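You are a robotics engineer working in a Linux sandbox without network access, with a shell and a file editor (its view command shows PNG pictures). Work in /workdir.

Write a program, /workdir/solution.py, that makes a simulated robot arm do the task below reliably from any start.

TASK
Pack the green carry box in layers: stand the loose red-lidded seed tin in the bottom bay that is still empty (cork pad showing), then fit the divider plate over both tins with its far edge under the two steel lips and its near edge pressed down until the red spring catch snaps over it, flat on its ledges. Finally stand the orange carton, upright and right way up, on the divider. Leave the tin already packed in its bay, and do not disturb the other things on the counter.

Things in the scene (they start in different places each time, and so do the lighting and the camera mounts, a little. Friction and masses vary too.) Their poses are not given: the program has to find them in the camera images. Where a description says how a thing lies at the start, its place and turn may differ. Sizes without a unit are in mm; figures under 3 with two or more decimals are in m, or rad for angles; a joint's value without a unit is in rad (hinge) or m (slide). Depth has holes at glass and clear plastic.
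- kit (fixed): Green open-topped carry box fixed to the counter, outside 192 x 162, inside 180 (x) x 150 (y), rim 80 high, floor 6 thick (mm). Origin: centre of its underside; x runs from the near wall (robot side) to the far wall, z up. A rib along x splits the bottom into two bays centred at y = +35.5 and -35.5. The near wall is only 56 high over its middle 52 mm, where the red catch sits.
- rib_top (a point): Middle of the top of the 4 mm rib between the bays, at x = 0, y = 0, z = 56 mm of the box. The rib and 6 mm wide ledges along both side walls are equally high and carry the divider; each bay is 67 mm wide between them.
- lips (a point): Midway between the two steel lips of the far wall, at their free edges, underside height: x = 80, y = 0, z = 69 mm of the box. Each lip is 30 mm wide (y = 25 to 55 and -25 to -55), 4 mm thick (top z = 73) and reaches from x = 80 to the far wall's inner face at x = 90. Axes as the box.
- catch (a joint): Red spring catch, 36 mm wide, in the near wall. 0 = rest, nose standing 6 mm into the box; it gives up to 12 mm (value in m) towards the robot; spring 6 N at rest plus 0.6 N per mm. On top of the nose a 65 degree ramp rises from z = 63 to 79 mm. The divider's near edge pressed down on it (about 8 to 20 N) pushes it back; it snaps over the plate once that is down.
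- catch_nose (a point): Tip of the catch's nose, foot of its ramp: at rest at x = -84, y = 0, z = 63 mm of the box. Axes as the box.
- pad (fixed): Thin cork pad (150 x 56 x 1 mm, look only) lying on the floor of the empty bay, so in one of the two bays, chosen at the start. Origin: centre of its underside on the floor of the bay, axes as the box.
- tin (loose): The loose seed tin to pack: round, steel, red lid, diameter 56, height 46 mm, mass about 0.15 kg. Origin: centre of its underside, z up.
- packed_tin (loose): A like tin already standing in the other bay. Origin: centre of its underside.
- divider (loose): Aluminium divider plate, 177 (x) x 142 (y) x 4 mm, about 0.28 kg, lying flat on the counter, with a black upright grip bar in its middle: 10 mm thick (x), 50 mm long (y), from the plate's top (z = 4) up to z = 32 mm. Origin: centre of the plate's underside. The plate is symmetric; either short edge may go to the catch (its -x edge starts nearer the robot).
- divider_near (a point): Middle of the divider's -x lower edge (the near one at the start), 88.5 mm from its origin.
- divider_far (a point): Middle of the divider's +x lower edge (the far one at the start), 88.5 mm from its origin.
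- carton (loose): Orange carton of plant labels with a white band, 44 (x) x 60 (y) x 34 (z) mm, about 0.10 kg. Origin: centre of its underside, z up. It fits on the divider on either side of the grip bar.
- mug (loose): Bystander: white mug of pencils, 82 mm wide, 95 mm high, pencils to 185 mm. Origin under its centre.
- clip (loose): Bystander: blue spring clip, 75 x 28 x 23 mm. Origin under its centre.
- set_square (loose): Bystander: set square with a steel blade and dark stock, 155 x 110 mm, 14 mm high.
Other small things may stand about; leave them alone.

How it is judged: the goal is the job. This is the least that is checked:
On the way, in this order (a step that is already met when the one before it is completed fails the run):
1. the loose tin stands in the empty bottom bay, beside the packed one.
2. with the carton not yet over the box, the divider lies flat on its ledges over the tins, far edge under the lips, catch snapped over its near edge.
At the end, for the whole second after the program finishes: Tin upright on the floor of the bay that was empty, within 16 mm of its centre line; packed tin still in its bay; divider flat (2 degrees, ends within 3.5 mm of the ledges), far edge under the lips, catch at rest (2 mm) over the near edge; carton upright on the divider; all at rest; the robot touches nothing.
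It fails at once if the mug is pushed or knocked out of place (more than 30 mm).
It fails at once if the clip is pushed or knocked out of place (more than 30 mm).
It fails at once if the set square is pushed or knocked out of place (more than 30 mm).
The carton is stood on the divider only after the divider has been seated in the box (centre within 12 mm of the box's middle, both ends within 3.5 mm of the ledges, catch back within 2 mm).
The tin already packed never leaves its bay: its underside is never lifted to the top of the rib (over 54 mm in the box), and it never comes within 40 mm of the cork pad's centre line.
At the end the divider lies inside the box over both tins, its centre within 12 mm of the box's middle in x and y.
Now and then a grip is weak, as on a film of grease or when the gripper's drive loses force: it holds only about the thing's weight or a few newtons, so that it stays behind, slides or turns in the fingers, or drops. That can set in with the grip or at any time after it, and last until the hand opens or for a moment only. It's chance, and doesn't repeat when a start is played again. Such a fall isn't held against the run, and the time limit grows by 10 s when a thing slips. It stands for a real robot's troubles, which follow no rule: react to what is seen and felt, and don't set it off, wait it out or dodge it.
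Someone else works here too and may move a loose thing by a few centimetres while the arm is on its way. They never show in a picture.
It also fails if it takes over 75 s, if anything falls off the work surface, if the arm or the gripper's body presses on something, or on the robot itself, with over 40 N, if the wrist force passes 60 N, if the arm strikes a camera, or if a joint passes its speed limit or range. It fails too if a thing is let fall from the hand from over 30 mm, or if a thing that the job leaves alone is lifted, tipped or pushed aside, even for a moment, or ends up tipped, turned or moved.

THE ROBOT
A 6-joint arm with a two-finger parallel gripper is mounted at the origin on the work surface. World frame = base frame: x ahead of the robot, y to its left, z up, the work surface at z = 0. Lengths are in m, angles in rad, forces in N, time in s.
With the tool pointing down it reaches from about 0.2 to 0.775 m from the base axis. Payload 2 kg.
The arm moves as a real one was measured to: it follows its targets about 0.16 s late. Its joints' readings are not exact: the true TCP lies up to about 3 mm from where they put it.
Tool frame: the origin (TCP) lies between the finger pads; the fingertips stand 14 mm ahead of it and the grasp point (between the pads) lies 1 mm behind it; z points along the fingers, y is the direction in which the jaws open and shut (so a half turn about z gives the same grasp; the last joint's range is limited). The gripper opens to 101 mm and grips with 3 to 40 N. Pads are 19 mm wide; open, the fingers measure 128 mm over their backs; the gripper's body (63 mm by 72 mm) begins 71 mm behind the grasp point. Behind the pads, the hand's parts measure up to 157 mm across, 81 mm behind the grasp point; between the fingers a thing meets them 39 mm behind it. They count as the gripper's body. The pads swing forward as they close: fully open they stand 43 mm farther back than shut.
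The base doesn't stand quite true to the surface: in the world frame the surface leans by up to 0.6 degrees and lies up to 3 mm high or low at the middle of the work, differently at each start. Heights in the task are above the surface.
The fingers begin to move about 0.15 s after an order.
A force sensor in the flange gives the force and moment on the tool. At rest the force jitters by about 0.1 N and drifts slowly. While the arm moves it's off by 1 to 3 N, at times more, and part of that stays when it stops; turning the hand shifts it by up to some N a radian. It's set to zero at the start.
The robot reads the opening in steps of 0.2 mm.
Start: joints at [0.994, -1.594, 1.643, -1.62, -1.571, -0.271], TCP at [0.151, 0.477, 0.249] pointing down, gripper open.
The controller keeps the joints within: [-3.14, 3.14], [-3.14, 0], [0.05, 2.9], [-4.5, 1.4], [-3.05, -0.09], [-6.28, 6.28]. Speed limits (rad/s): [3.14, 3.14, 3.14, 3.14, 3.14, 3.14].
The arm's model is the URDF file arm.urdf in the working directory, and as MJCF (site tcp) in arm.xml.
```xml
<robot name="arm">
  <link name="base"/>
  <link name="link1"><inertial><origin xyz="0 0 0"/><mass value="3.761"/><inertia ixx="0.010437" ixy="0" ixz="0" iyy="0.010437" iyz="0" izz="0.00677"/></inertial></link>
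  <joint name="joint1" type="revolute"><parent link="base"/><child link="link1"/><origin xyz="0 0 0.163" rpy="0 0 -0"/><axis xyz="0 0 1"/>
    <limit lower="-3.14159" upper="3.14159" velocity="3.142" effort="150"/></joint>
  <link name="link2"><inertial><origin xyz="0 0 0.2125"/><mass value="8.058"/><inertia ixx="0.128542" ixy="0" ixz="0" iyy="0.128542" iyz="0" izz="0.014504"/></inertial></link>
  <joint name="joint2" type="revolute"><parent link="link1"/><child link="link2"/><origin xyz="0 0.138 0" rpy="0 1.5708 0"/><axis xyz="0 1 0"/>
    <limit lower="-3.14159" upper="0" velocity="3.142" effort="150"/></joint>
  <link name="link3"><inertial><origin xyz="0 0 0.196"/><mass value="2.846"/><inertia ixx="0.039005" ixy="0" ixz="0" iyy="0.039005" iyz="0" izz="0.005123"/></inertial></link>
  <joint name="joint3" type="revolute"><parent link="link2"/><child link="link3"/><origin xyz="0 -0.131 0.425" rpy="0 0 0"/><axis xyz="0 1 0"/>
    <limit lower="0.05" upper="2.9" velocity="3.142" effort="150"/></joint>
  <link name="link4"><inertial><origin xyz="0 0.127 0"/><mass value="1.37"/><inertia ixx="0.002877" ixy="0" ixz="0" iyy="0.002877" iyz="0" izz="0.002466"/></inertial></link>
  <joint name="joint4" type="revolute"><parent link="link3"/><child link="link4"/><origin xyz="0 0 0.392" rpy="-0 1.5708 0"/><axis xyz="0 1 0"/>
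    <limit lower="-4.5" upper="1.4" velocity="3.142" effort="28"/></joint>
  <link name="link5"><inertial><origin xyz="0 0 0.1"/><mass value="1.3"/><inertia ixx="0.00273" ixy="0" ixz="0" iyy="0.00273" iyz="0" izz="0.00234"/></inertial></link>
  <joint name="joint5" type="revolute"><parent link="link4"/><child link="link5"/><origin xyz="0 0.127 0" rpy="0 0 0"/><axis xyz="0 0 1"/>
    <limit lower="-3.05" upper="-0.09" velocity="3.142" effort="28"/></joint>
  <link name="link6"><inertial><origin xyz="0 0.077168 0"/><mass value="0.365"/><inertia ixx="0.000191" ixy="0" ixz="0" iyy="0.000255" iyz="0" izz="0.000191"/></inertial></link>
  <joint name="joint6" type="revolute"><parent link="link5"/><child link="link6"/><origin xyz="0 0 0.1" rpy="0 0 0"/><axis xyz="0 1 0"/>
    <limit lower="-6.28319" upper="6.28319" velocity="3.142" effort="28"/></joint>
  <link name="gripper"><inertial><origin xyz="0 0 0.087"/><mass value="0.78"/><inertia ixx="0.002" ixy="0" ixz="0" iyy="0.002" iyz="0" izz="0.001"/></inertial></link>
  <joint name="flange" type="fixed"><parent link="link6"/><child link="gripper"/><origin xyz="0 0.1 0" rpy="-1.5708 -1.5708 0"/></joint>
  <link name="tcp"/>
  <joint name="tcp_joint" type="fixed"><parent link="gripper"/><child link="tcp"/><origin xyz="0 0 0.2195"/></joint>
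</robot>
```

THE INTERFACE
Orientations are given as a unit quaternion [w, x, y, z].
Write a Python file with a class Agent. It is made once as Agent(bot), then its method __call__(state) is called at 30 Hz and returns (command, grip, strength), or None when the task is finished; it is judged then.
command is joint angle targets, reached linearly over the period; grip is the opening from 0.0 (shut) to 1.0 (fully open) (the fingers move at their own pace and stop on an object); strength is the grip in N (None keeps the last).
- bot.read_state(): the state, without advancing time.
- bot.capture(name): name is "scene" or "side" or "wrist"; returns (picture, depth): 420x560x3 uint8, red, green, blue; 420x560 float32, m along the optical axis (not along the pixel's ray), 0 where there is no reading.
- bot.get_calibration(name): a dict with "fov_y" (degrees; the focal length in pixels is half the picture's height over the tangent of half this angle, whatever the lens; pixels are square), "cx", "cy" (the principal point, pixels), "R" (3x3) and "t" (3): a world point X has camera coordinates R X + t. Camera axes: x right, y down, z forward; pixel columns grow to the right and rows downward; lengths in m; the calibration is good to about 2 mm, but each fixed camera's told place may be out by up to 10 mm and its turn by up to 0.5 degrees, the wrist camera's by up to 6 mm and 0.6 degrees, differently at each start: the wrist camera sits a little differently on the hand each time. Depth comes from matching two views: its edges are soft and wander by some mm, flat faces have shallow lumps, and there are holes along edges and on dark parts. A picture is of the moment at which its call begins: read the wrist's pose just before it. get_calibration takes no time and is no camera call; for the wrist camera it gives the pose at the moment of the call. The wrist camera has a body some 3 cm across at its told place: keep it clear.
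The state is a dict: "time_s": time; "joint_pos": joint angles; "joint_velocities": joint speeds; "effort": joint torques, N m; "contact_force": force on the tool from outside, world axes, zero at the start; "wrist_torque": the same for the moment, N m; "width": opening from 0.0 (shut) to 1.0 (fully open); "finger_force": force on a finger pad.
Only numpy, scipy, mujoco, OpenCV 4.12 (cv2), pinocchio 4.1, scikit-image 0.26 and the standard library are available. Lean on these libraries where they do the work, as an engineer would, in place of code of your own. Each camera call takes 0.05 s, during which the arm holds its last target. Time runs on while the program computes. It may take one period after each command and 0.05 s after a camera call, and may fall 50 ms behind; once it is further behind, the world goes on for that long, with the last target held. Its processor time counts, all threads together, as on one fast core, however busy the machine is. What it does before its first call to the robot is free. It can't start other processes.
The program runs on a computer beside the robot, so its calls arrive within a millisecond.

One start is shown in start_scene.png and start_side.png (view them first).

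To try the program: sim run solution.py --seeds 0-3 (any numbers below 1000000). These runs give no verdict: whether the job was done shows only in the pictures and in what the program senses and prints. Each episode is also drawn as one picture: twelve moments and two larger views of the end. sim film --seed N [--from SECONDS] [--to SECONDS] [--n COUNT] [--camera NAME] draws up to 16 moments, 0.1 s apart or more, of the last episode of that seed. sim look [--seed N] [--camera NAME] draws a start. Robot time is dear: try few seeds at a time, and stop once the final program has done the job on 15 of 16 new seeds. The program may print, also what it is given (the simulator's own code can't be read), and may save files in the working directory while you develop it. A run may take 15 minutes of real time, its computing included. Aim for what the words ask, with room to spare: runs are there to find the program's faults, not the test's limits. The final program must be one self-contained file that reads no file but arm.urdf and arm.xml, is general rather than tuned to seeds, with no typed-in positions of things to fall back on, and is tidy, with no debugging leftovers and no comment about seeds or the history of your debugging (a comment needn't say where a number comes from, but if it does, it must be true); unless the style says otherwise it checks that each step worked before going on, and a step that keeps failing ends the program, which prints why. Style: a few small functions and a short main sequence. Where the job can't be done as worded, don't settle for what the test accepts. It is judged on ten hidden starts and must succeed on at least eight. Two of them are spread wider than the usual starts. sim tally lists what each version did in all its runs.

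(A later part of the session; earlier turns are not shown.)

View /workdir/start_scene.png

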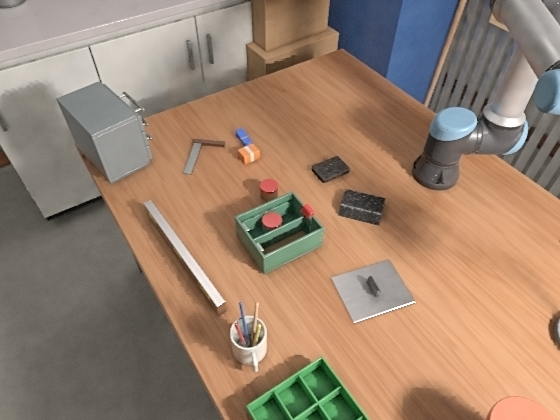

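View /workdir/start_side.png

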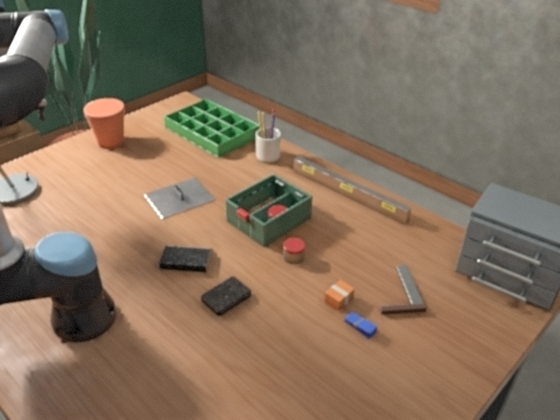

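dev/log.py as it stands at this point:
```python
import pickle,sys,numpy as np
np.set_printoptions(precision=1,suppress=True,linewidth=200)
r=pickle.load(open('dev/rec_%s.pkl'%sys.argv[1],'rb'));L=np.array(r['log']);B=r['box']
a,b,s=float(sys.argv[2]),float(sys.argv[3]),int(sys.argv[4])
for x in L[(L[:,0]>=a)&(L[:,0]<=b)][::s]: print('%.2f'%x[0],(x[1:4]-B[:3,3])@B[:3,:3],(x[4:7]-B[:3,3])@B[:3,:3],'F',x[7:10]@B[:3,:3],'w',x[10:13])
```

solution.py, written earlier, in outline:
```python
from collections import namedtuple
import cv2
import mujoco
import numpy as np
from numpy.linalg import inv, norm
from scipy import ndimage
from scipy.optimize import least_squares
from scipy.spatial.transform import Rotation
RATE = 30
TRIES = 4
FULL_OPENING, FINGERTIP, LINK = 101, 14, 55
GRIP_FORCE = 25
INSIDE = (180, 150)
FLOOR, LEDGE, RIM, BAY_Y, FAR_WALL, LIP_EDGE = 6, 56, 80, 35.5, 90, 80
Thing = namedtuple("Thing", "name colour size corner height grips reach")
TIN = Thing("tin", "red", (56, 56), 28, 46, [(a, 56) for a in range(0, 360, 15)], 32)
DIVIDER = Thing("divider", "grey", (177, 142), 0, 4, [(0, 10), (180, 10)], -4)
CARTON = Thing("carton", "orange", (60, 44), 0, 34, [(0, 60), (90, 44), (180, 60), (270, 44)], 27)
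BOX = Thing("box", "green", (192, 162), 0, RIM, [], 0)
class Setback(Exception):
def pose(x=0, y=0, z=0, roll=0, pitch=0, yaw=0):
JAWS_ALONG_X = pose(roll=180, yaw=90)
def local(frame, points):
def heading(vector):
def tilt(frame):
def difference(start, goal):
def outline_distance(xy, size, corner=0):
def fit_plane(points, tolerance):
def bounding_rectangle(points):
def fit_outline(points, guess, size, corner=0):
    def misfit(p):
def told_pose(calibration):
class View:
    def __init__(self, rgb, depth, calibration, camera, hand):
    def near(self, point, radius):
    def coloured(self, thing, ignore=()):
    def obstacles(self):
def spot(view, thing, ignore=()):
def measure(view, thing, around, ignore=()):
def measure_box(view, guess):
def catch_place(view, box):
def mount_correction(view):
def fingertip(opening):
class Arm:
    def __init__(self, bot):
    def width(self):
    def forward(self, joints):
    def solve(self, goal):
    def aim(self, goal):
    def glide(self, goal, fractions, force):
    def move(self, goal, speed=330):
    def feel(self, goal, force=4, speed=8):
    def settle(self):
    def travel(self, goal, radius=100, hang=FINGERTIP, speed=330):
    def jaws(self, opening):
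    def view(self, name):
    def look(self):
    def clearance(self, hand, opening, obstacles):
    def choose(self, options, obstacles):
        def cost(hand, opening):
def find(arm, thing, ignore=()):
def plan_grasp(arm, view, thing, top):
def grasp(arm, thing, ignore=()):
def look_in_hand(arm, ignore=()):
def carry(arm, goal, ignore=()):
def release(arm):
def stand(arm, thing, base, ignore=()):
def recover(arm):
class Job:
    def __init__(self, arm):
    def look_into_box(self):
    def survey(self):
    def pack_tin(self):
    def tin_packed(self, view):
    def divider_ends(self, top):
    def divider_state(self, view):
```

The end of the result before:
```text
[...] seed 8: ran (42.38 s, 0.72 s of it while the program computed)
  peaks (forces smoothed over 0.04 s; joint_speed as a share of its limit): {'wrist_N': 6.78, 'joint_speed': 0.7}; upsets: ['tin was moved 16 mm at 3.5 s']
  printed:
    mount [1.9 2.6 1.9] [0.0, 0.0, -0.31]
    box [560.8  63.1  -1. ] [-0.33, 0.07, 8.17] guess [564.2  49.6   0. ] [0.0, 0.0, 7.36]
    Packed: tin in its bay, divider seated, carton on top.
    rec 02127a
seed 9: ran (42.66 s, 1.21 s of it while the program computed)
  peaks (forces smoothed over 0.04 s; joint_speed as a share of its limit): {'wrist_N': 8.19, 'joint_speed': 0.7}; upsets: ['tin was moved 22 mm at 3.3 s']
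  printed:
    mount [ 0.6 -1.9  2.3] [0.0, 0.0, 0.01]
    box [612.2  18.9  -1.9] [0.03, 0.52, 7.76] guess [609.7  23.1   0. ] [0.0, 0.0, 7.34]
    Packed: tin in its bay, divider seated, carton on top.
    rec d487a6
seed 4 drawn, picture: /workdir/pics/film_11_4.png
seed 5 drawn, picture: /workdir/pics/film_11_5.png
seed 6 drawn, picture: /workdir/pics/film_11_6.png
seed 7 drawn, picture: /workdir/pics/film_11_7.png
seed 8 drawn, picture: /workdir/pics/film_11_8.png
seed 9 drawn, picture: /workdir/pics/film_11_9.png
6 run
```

```bash
cd /workdir && python dev/log.py 4d8509 18 22.5 2; sim film --seed 4 --from 19.5 --to 24 --n 12; python - <<'EOF'
import pickle,sys;sys.path.insert(0,'.')
from solution import *
r=pickle.load(open('dev/rec_b3f3f2.pkl','rb'))
v=View(*r['views'][1][1:]);im=r['views'][1][1][...,::-1].copy();m=im.copy();m[v.green]=(255,0,255)
cv2.imwrite('dev/a.png',cv2.resize(np.hstack([im[150:350,180:400],m[150:350,180:400]]),None,fx=3,fy=3,interpolation=cv2.INTER_NEAREST))
EOF
```

View /workdir/dev/a.png

View /workdir/pics/film_11_4.png

```text
18.01 [-141.2  268.9   72.9] [-141.8  269.    93.9] F [ 2.3 -0.7 -0.9] w [40.9 30.   0. ]
18.07 [-141.2  268.9   72.9] [-141.7  268.8   82.6] F [ 2.  -0.7 -1.2] w [32.5 30.   0. ]
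18.14 [-141.2  268.9   72.9] [-141.5  268.7   77.1] F [ 1.6 -0.6 -0.3] w [30.1 30.   0. ]
18.21 [-141.2  268.9   72.9] [-141.4  268.8   74.7] F [ 1.6 -1.2 -0.2] w [30.1 30.   0. ]
18.27 [-141.2  268.9   72.9] [-141.3  268.9   73.6] F [ 1.7 -0.9 -0.1] w [30.1 30.   0. ]
18.34 [-141.2  268.9   72.9] [-141.3  268.9   73.2] F [ 2.2 -1.   0.1] w [30.1 30.   0. ]
18.46 [-141.2  268.9   72.6] [-141.2  268.9   72.9] F [ 1.9 -1.   0.2] w [30.1 30.   0. ]
18.52 [-141.2  268.9   70.6] [-141.2  268.9   72.9] F [ 2.  -1.3  0.1] w [30.1 30.   0. ]
18.59 [-141.1  269.    66.4] [-141.2  269.    72.6] F [ 1.8 -1.   0.2] w [30.1 30.   0. ]
18.66 [-141.1  269.    60. ] [-141.1  269.    71.2] F [ 1.4 -0.8  0.5] w [30.1 30.   0. ]
18.73 [-141.   269.1   52.1] [-141.1  269.    68.2] F [ 2.  -0.6  0.7] w [30.1 30.   0. ]
18.79 [-140.9  269.1   43.6] [-140.9  269.1   63.5] F [ 1.3 -0.6  0.7] w [30.1 30.   0. ]
18.86 [-140.8  269.2   35.7] [-140.9  269.2   56.8] F [ 1.5 -1.3  0.5] w [30.1 30.   0. ]
18.93 [-140.7  269.2   29.3] [-140.8  269.2   49.3] F [ 1.6 -0.3  0.8] w [30.1 30.   0. ]
18.99 [-140.7  269.2   25.1] [-140.8  269.2   41.6] F [ 1.8 -0.8  0.7] w [30.1 30.   0. ]
19.06 [-140.6  269.2   23.2] [-140.8  269.2   34.8] F [ 1.9 -0.5 -0.4] w [30.1 30.   0. ]
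19.12 [-140.6  269.3   22.9] [-140.8  269.2   29.5] F [ 1.6 -0.6 -0.5] w [30.1 30.   0. ]
19.19 [-140.6  269.3   22.9] [-140.7  269.2   26.1] F [ 1.7 -0.4 -0.2] w [30.1 30.   0. ]
19.26 [-140.6  269.3   22.9] [-140.7  269.2   24.2] F [ 1.7 -0.8 -0.3] w [30.1 30.   0. ]
19.32 [-140.6  269.3   22.9] [-140.7  269.2   23.4] F [ 1.9 -0.9  0.3] w [30.1 30.   0. ]
19.39 [-140.6  269.3   22.9] [-140.7  269.2   23.1] F [ 1.7 -0.6  0.5] w [30.1  0.   0. ]
19.46 [-140.6  269.3   22.9] [-140.7  269.2   23. ] F [ 1.5 -0.3  0.1] w [30.1  0.   0. ]
19.52 [-140.6  269.3   22.9] [-140.7  269.2   22.9] F [ 1.7 -0.8  0.3] w [30.1  0.   0. ]
19.59 [-140.6  269.3   22.9] [-140.6  269.3   22.9] F [ 2.  -0.3  0.1] w [24.9  0.   0. ]
19.66 [-140.6  269.3   22.9] [-140.6  269.3   22.9] F [ 1.7 -0.5  0.4] w [16.5  0.   0. ]
19.73 [-140.6  269.3   22.9] [-140.5  269.3   23. ] F [ 1.7 -1.2  1. ] w [ 9.2  0.  23.1]
19.79 [-140.6  269.3   22.9] [-140.5  269.4   23.1] F [ 1.8 -0.5  2.4] w [ 9.2  0.  23.7]
19.86 [-140.7  269.2   24.6] [-140.5  269.4   23.1] F [ 1.7 -0.3  2.1] w [ 9.2  0.  23.7]
19.93 [-140.7  269.1   33.1] [-140.6  269.3   23.1] F [ 1.8  0.  -1.6] w [ 9.2  0.  22.1]
19.99 [-140.9  269.    46.2] [-140.8  269.1   24.5] F [ 2.5 -0.6 -1.7] w [9.7 0.  7.9]
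20.06 [-141.   268.9   57.7] [-140.9  268.9   29.8] F [ 2.6 -0.9 -1.6] w [9.7 0.  6.4]
20.12 [-141.1  268.8   62.6] [-140.9  269.    39. ] F [ 1.  -0.6 -1.3] w [9.5 0.  6.2]
20.19 [-141.1  268.8   62.8] [-140.8  269.    49. ] F [ 1.9 -0.8  0.8] w [7.5 0.  0. ]
20.26 [-141.1  268.8   62.8] [-140.7  269.2   56.4] F [ 1.9 -0.5  0.9] w [0.2 0.  0. ]
20.32 [-141.1  268.8   62.8] [-140.8  269.1   60.1] F [ 2.2 -0.8  0.4] w [0. 0. 0.]
20.39 [-141.1  268.8   62.8] [-140.9  269.    61.7] F [ 1.9 -0.4  0.2] w [-0.  0.  0.]
20.46 [-141.1  268.8   62.8] [-141.   268.9   62.4] F [ 2.2 -0.2  0.2] w [-0.  0.  0.]
20.52 [-141.1  268.8   63.2] [-141.   268.9   62.7] F [ 2.2 -0.3 -0.2] w [-0.  0.  0.]
20.69 [-141.1  268.8   63.2] [-141.1  268.8   62.8] F [ 2.2 -0.3 -0.2] w [-0. 16.  0.]
20.76 [-141.1  268.8   63.2] [-141.1  268.8   63. ] F [ 1.8 -0.3 -0.2] w [-0. 16.  0.]
20.82 [-141.1  268.8   63.2] [-141.   268.8   63.1] F [ 2.1 -0.5  0. ] w [ 1.1 16.   0. ]
20.89 [-141.1  268.8   63.2] [-141.1  268.8   63.2] F [ 1.9 -0.4 -0. ] w [ 9.4 16.   0. ]
20.96 [-141.1  268.8   63.6] [-141.1  268.8   63.2] F [ 1.7 -0.4  0.3] w [15.8 16.   0. ]
21.02 [-141.1  268.8   71.3] [-141.   268.8   63.2] F [ 1.5 -0.5 -0.2] w [16. 16.  0.]
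21.09 [-141.2  268.8   88.2] [-141.2  268.7   64. ] F [ 1.6 -0.5 -1. ] w [16. 16.  0.]
21.16 [-141.3  268.9  105. ] [-141.4  268.5   69. ] F [ 1.5 -0.9 -1.3] w [16. 16.  0.]
21.23 [-141.3  268.9  112.8] [-141.3  268.7   80. ] F [ 2.1 -0.5 -0.9] w [16. 16.  0.]
21.29 [-141.3  268.9  113.5] [-141.   269.    93.4] F [ 1.6 -1.   1.5] w [ 16. 101.   0.]
21.36 [-141.4  268.8  120.6] [-140.8  269.2  103.8] F [1.2 0.  0.9] w [ 16. 101.   0.]
21.43 [-141.6  268.6  139.3] [-141.   269.1  109.9] F [ 1.8 -0.2 -0.4] w [ 16. 101.   0.]
21.49 [-141.8  268.3  166.2] [-141.4  268.7  117.1] F [ 0.9  0.  -1.6] w [ 21.1 101.    0. ]
21.56 [-142.1  268.   193. ] [-141.6  268.5  130.5] F [ 0.8 -0.4 -1.4] w [ 29.5 101.    0. ]
21.62 [-142.3  267.8  211.8] [-141.5  268.6  150.8] F [ 2.3 -1.1 -0.4] w [ 38. 101.   0.]
21.69 [-142.4  267.7  218.8] [-141.2  268.7  174.2] F [ 1.8 -1.2  0.9] w [ 46.4 101.    0. ]
21.76 [-142.4  267.7  219.1] [-141.2  268.7  194.6] F [ 1.1 -1.1  1.9] w [ 55. 101.   0.]
21.82 [-142.4  267.7  219.1] [-141.5  268.5  207.8] F [ 1.5 -0.6  1.7] w [ 63.4 101.    0. ]
21.89 [-142.4  267.7  219.1] [-141.8  268.2  214.3] F [ 1.4 -0.7  1. ] w [ 71.9 101.    0. ]
21.96 [-142.4  267.7  219.1] [-142.1  267.9  217.1] F [ 1.6 -0.6  0.6] w [ 80.3 101.    0. ]
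22.02 [-142.4  267.7  219.1] [-142.3  267.8  218.3] F [1.8 0.1 0.2] w [ 88. 101.   0.]
22.09 [-142.4  267.7  219.1] [-142.3  267.8  218.8] F [ 2.2 -0.5 -0.3] w [ 94.4 101.    0. ]
22.16 [-142.   266.9  219. ] [-142.3  267.7  219. ] F [ 2.  -0.5 -0.2] w [ 99. 101.   0.]
22.23 [-139.4  261.8  218.4] [-142.3  267.7  219.1] F [ 2.  -0.1 -0. ] w [101. 101.   0.]
22.29 [-133.4  249.8  217. ] [-141.9  266.8  219. ] F [ 1.8  0.1 -0.2] w [101. 101.   0.]
22.36 [-123.5  230.2  214.6] [-140.1  263.1  218.6] F [ 1.5  0.9 -0. ] w [101. 101.   0.]
22.43 [-110.   203.5  211.4] [-135.7  254.7  217.5] F [ 1.   1.5 -0.2] w [101. 101.   0.]
22.49 [-93.8 171.2 207.5] [-128.   239.9  215.8] F [0.7 2.  0.4] w [101. 101.   0.]
picture: /workdir/pics/part_0_4.png
```

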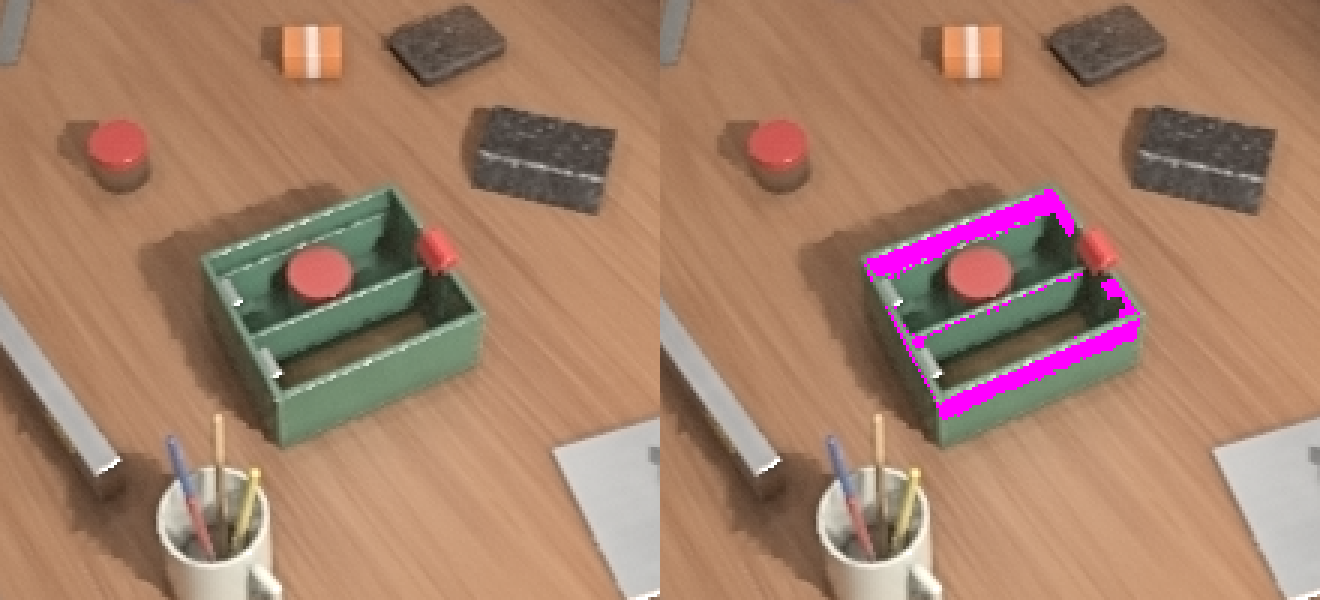

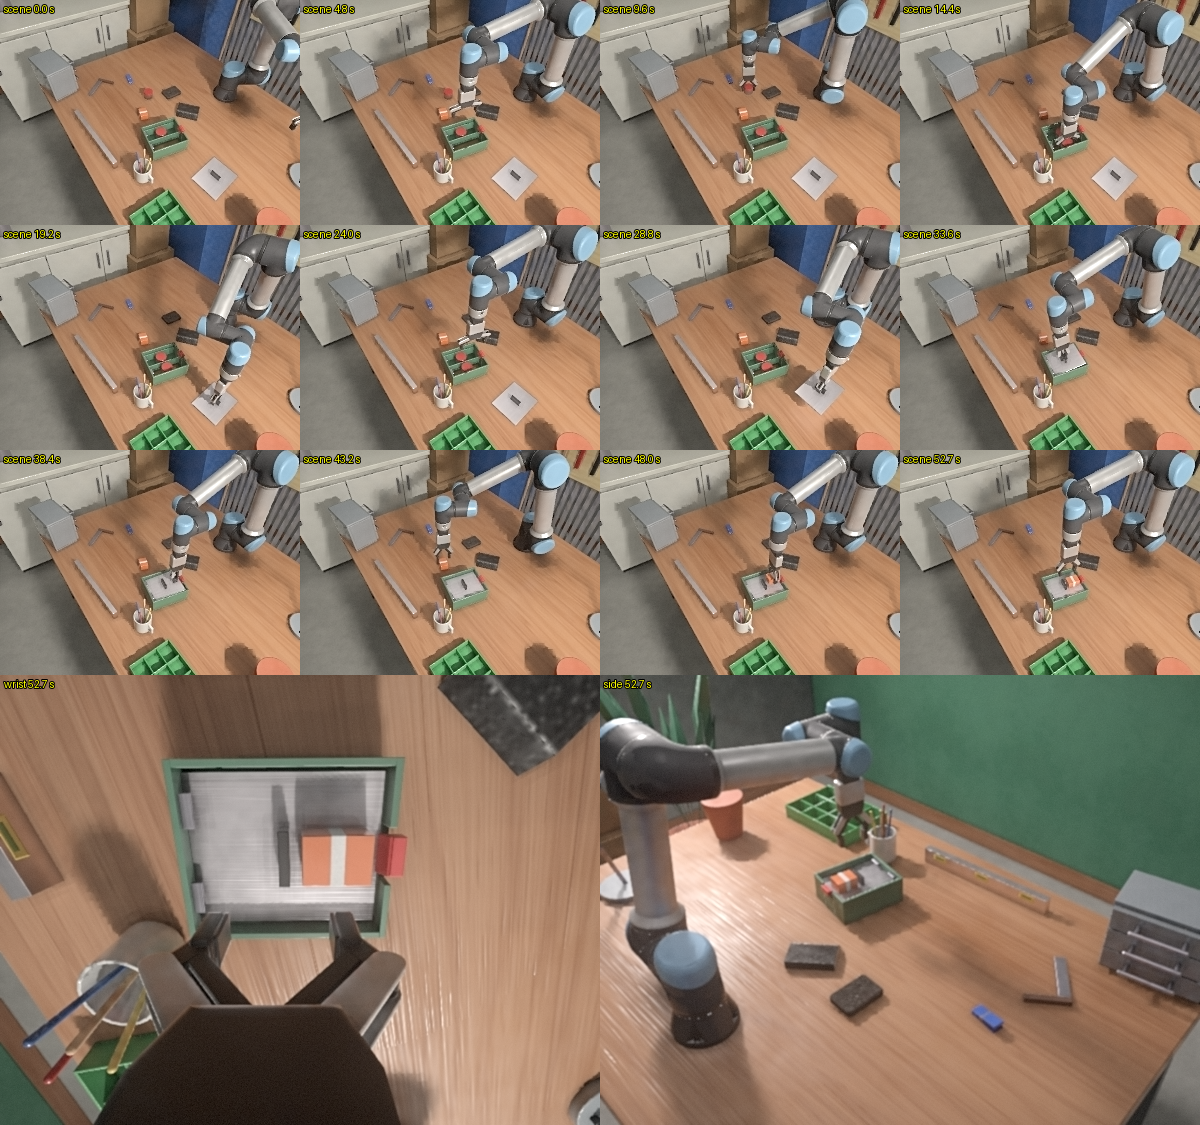

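```bash
cd /workdir && rm pics/look_*; for s in $(seq 10 33); do sim look --seed $s; done | awk '{print $2}' > dev/looks.txt; python - <<'EOF'
import cv2,numpy as np
f=open('dev/looks.txt').read().split()
ims=[]
for i,p in enumerate(f):
    im=cv2.imread(p)[90:420,110:560];im=cv2.resize(im,None,fx=.75,fy=.75,interpolation=cv2.INTER_AREA);cv2.putText(im,str(10+i),(5,20),0,.6,(0,255,255),2);ims.append(im)
cv2.imwrite('dev/b.png',np.vstack([np.hstack(ims[i:i+6]) for i in range(0,24,6)]))
EOF
cat > dev/obst.py <<'EOF'
import pickle,sys,glob;sys.path.insert(0,'.')
from solution import *
ims=[]
for f in sorted(glob.glob('dev/rec_*.pkl'))[:9]:
    r=pickle.load(open(f,'rb'));v=View(*r['views'][0][1:]);P=v.obstacles();P=P[P[:,2].argsort()]
    im=np.zeros((450,700,3),np.uint8);c=cv2.applyColorMap(np.clip(P[:,2]*255/220,0,255).astype(np.uint8),cv2.COLORMAP_TURBO)[:,0]
    for p,k in zip(P,c): cv2.circle(im,(int(350-p[1]/2),int(450-p[0]/2)),1,k.tolist(),-1)
    m=P[(P[:,0]>600)&(P[:,1]>50)&(P[:,1]<400)];cv2.putText(im,f[8:14]+' mug %.0f'%m[:,2].max(),(5,20),0,.6,(255,255,255),1);ims.append(im)
cv2.imwrite('dev/a.png',np.vstack([np.hstack(ims[i:i+3]) for i in range(0,9,3)]))
EOF
python dev/obst.py
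```

View /workdir/dev/b.png

View /workdir/dev/a.png

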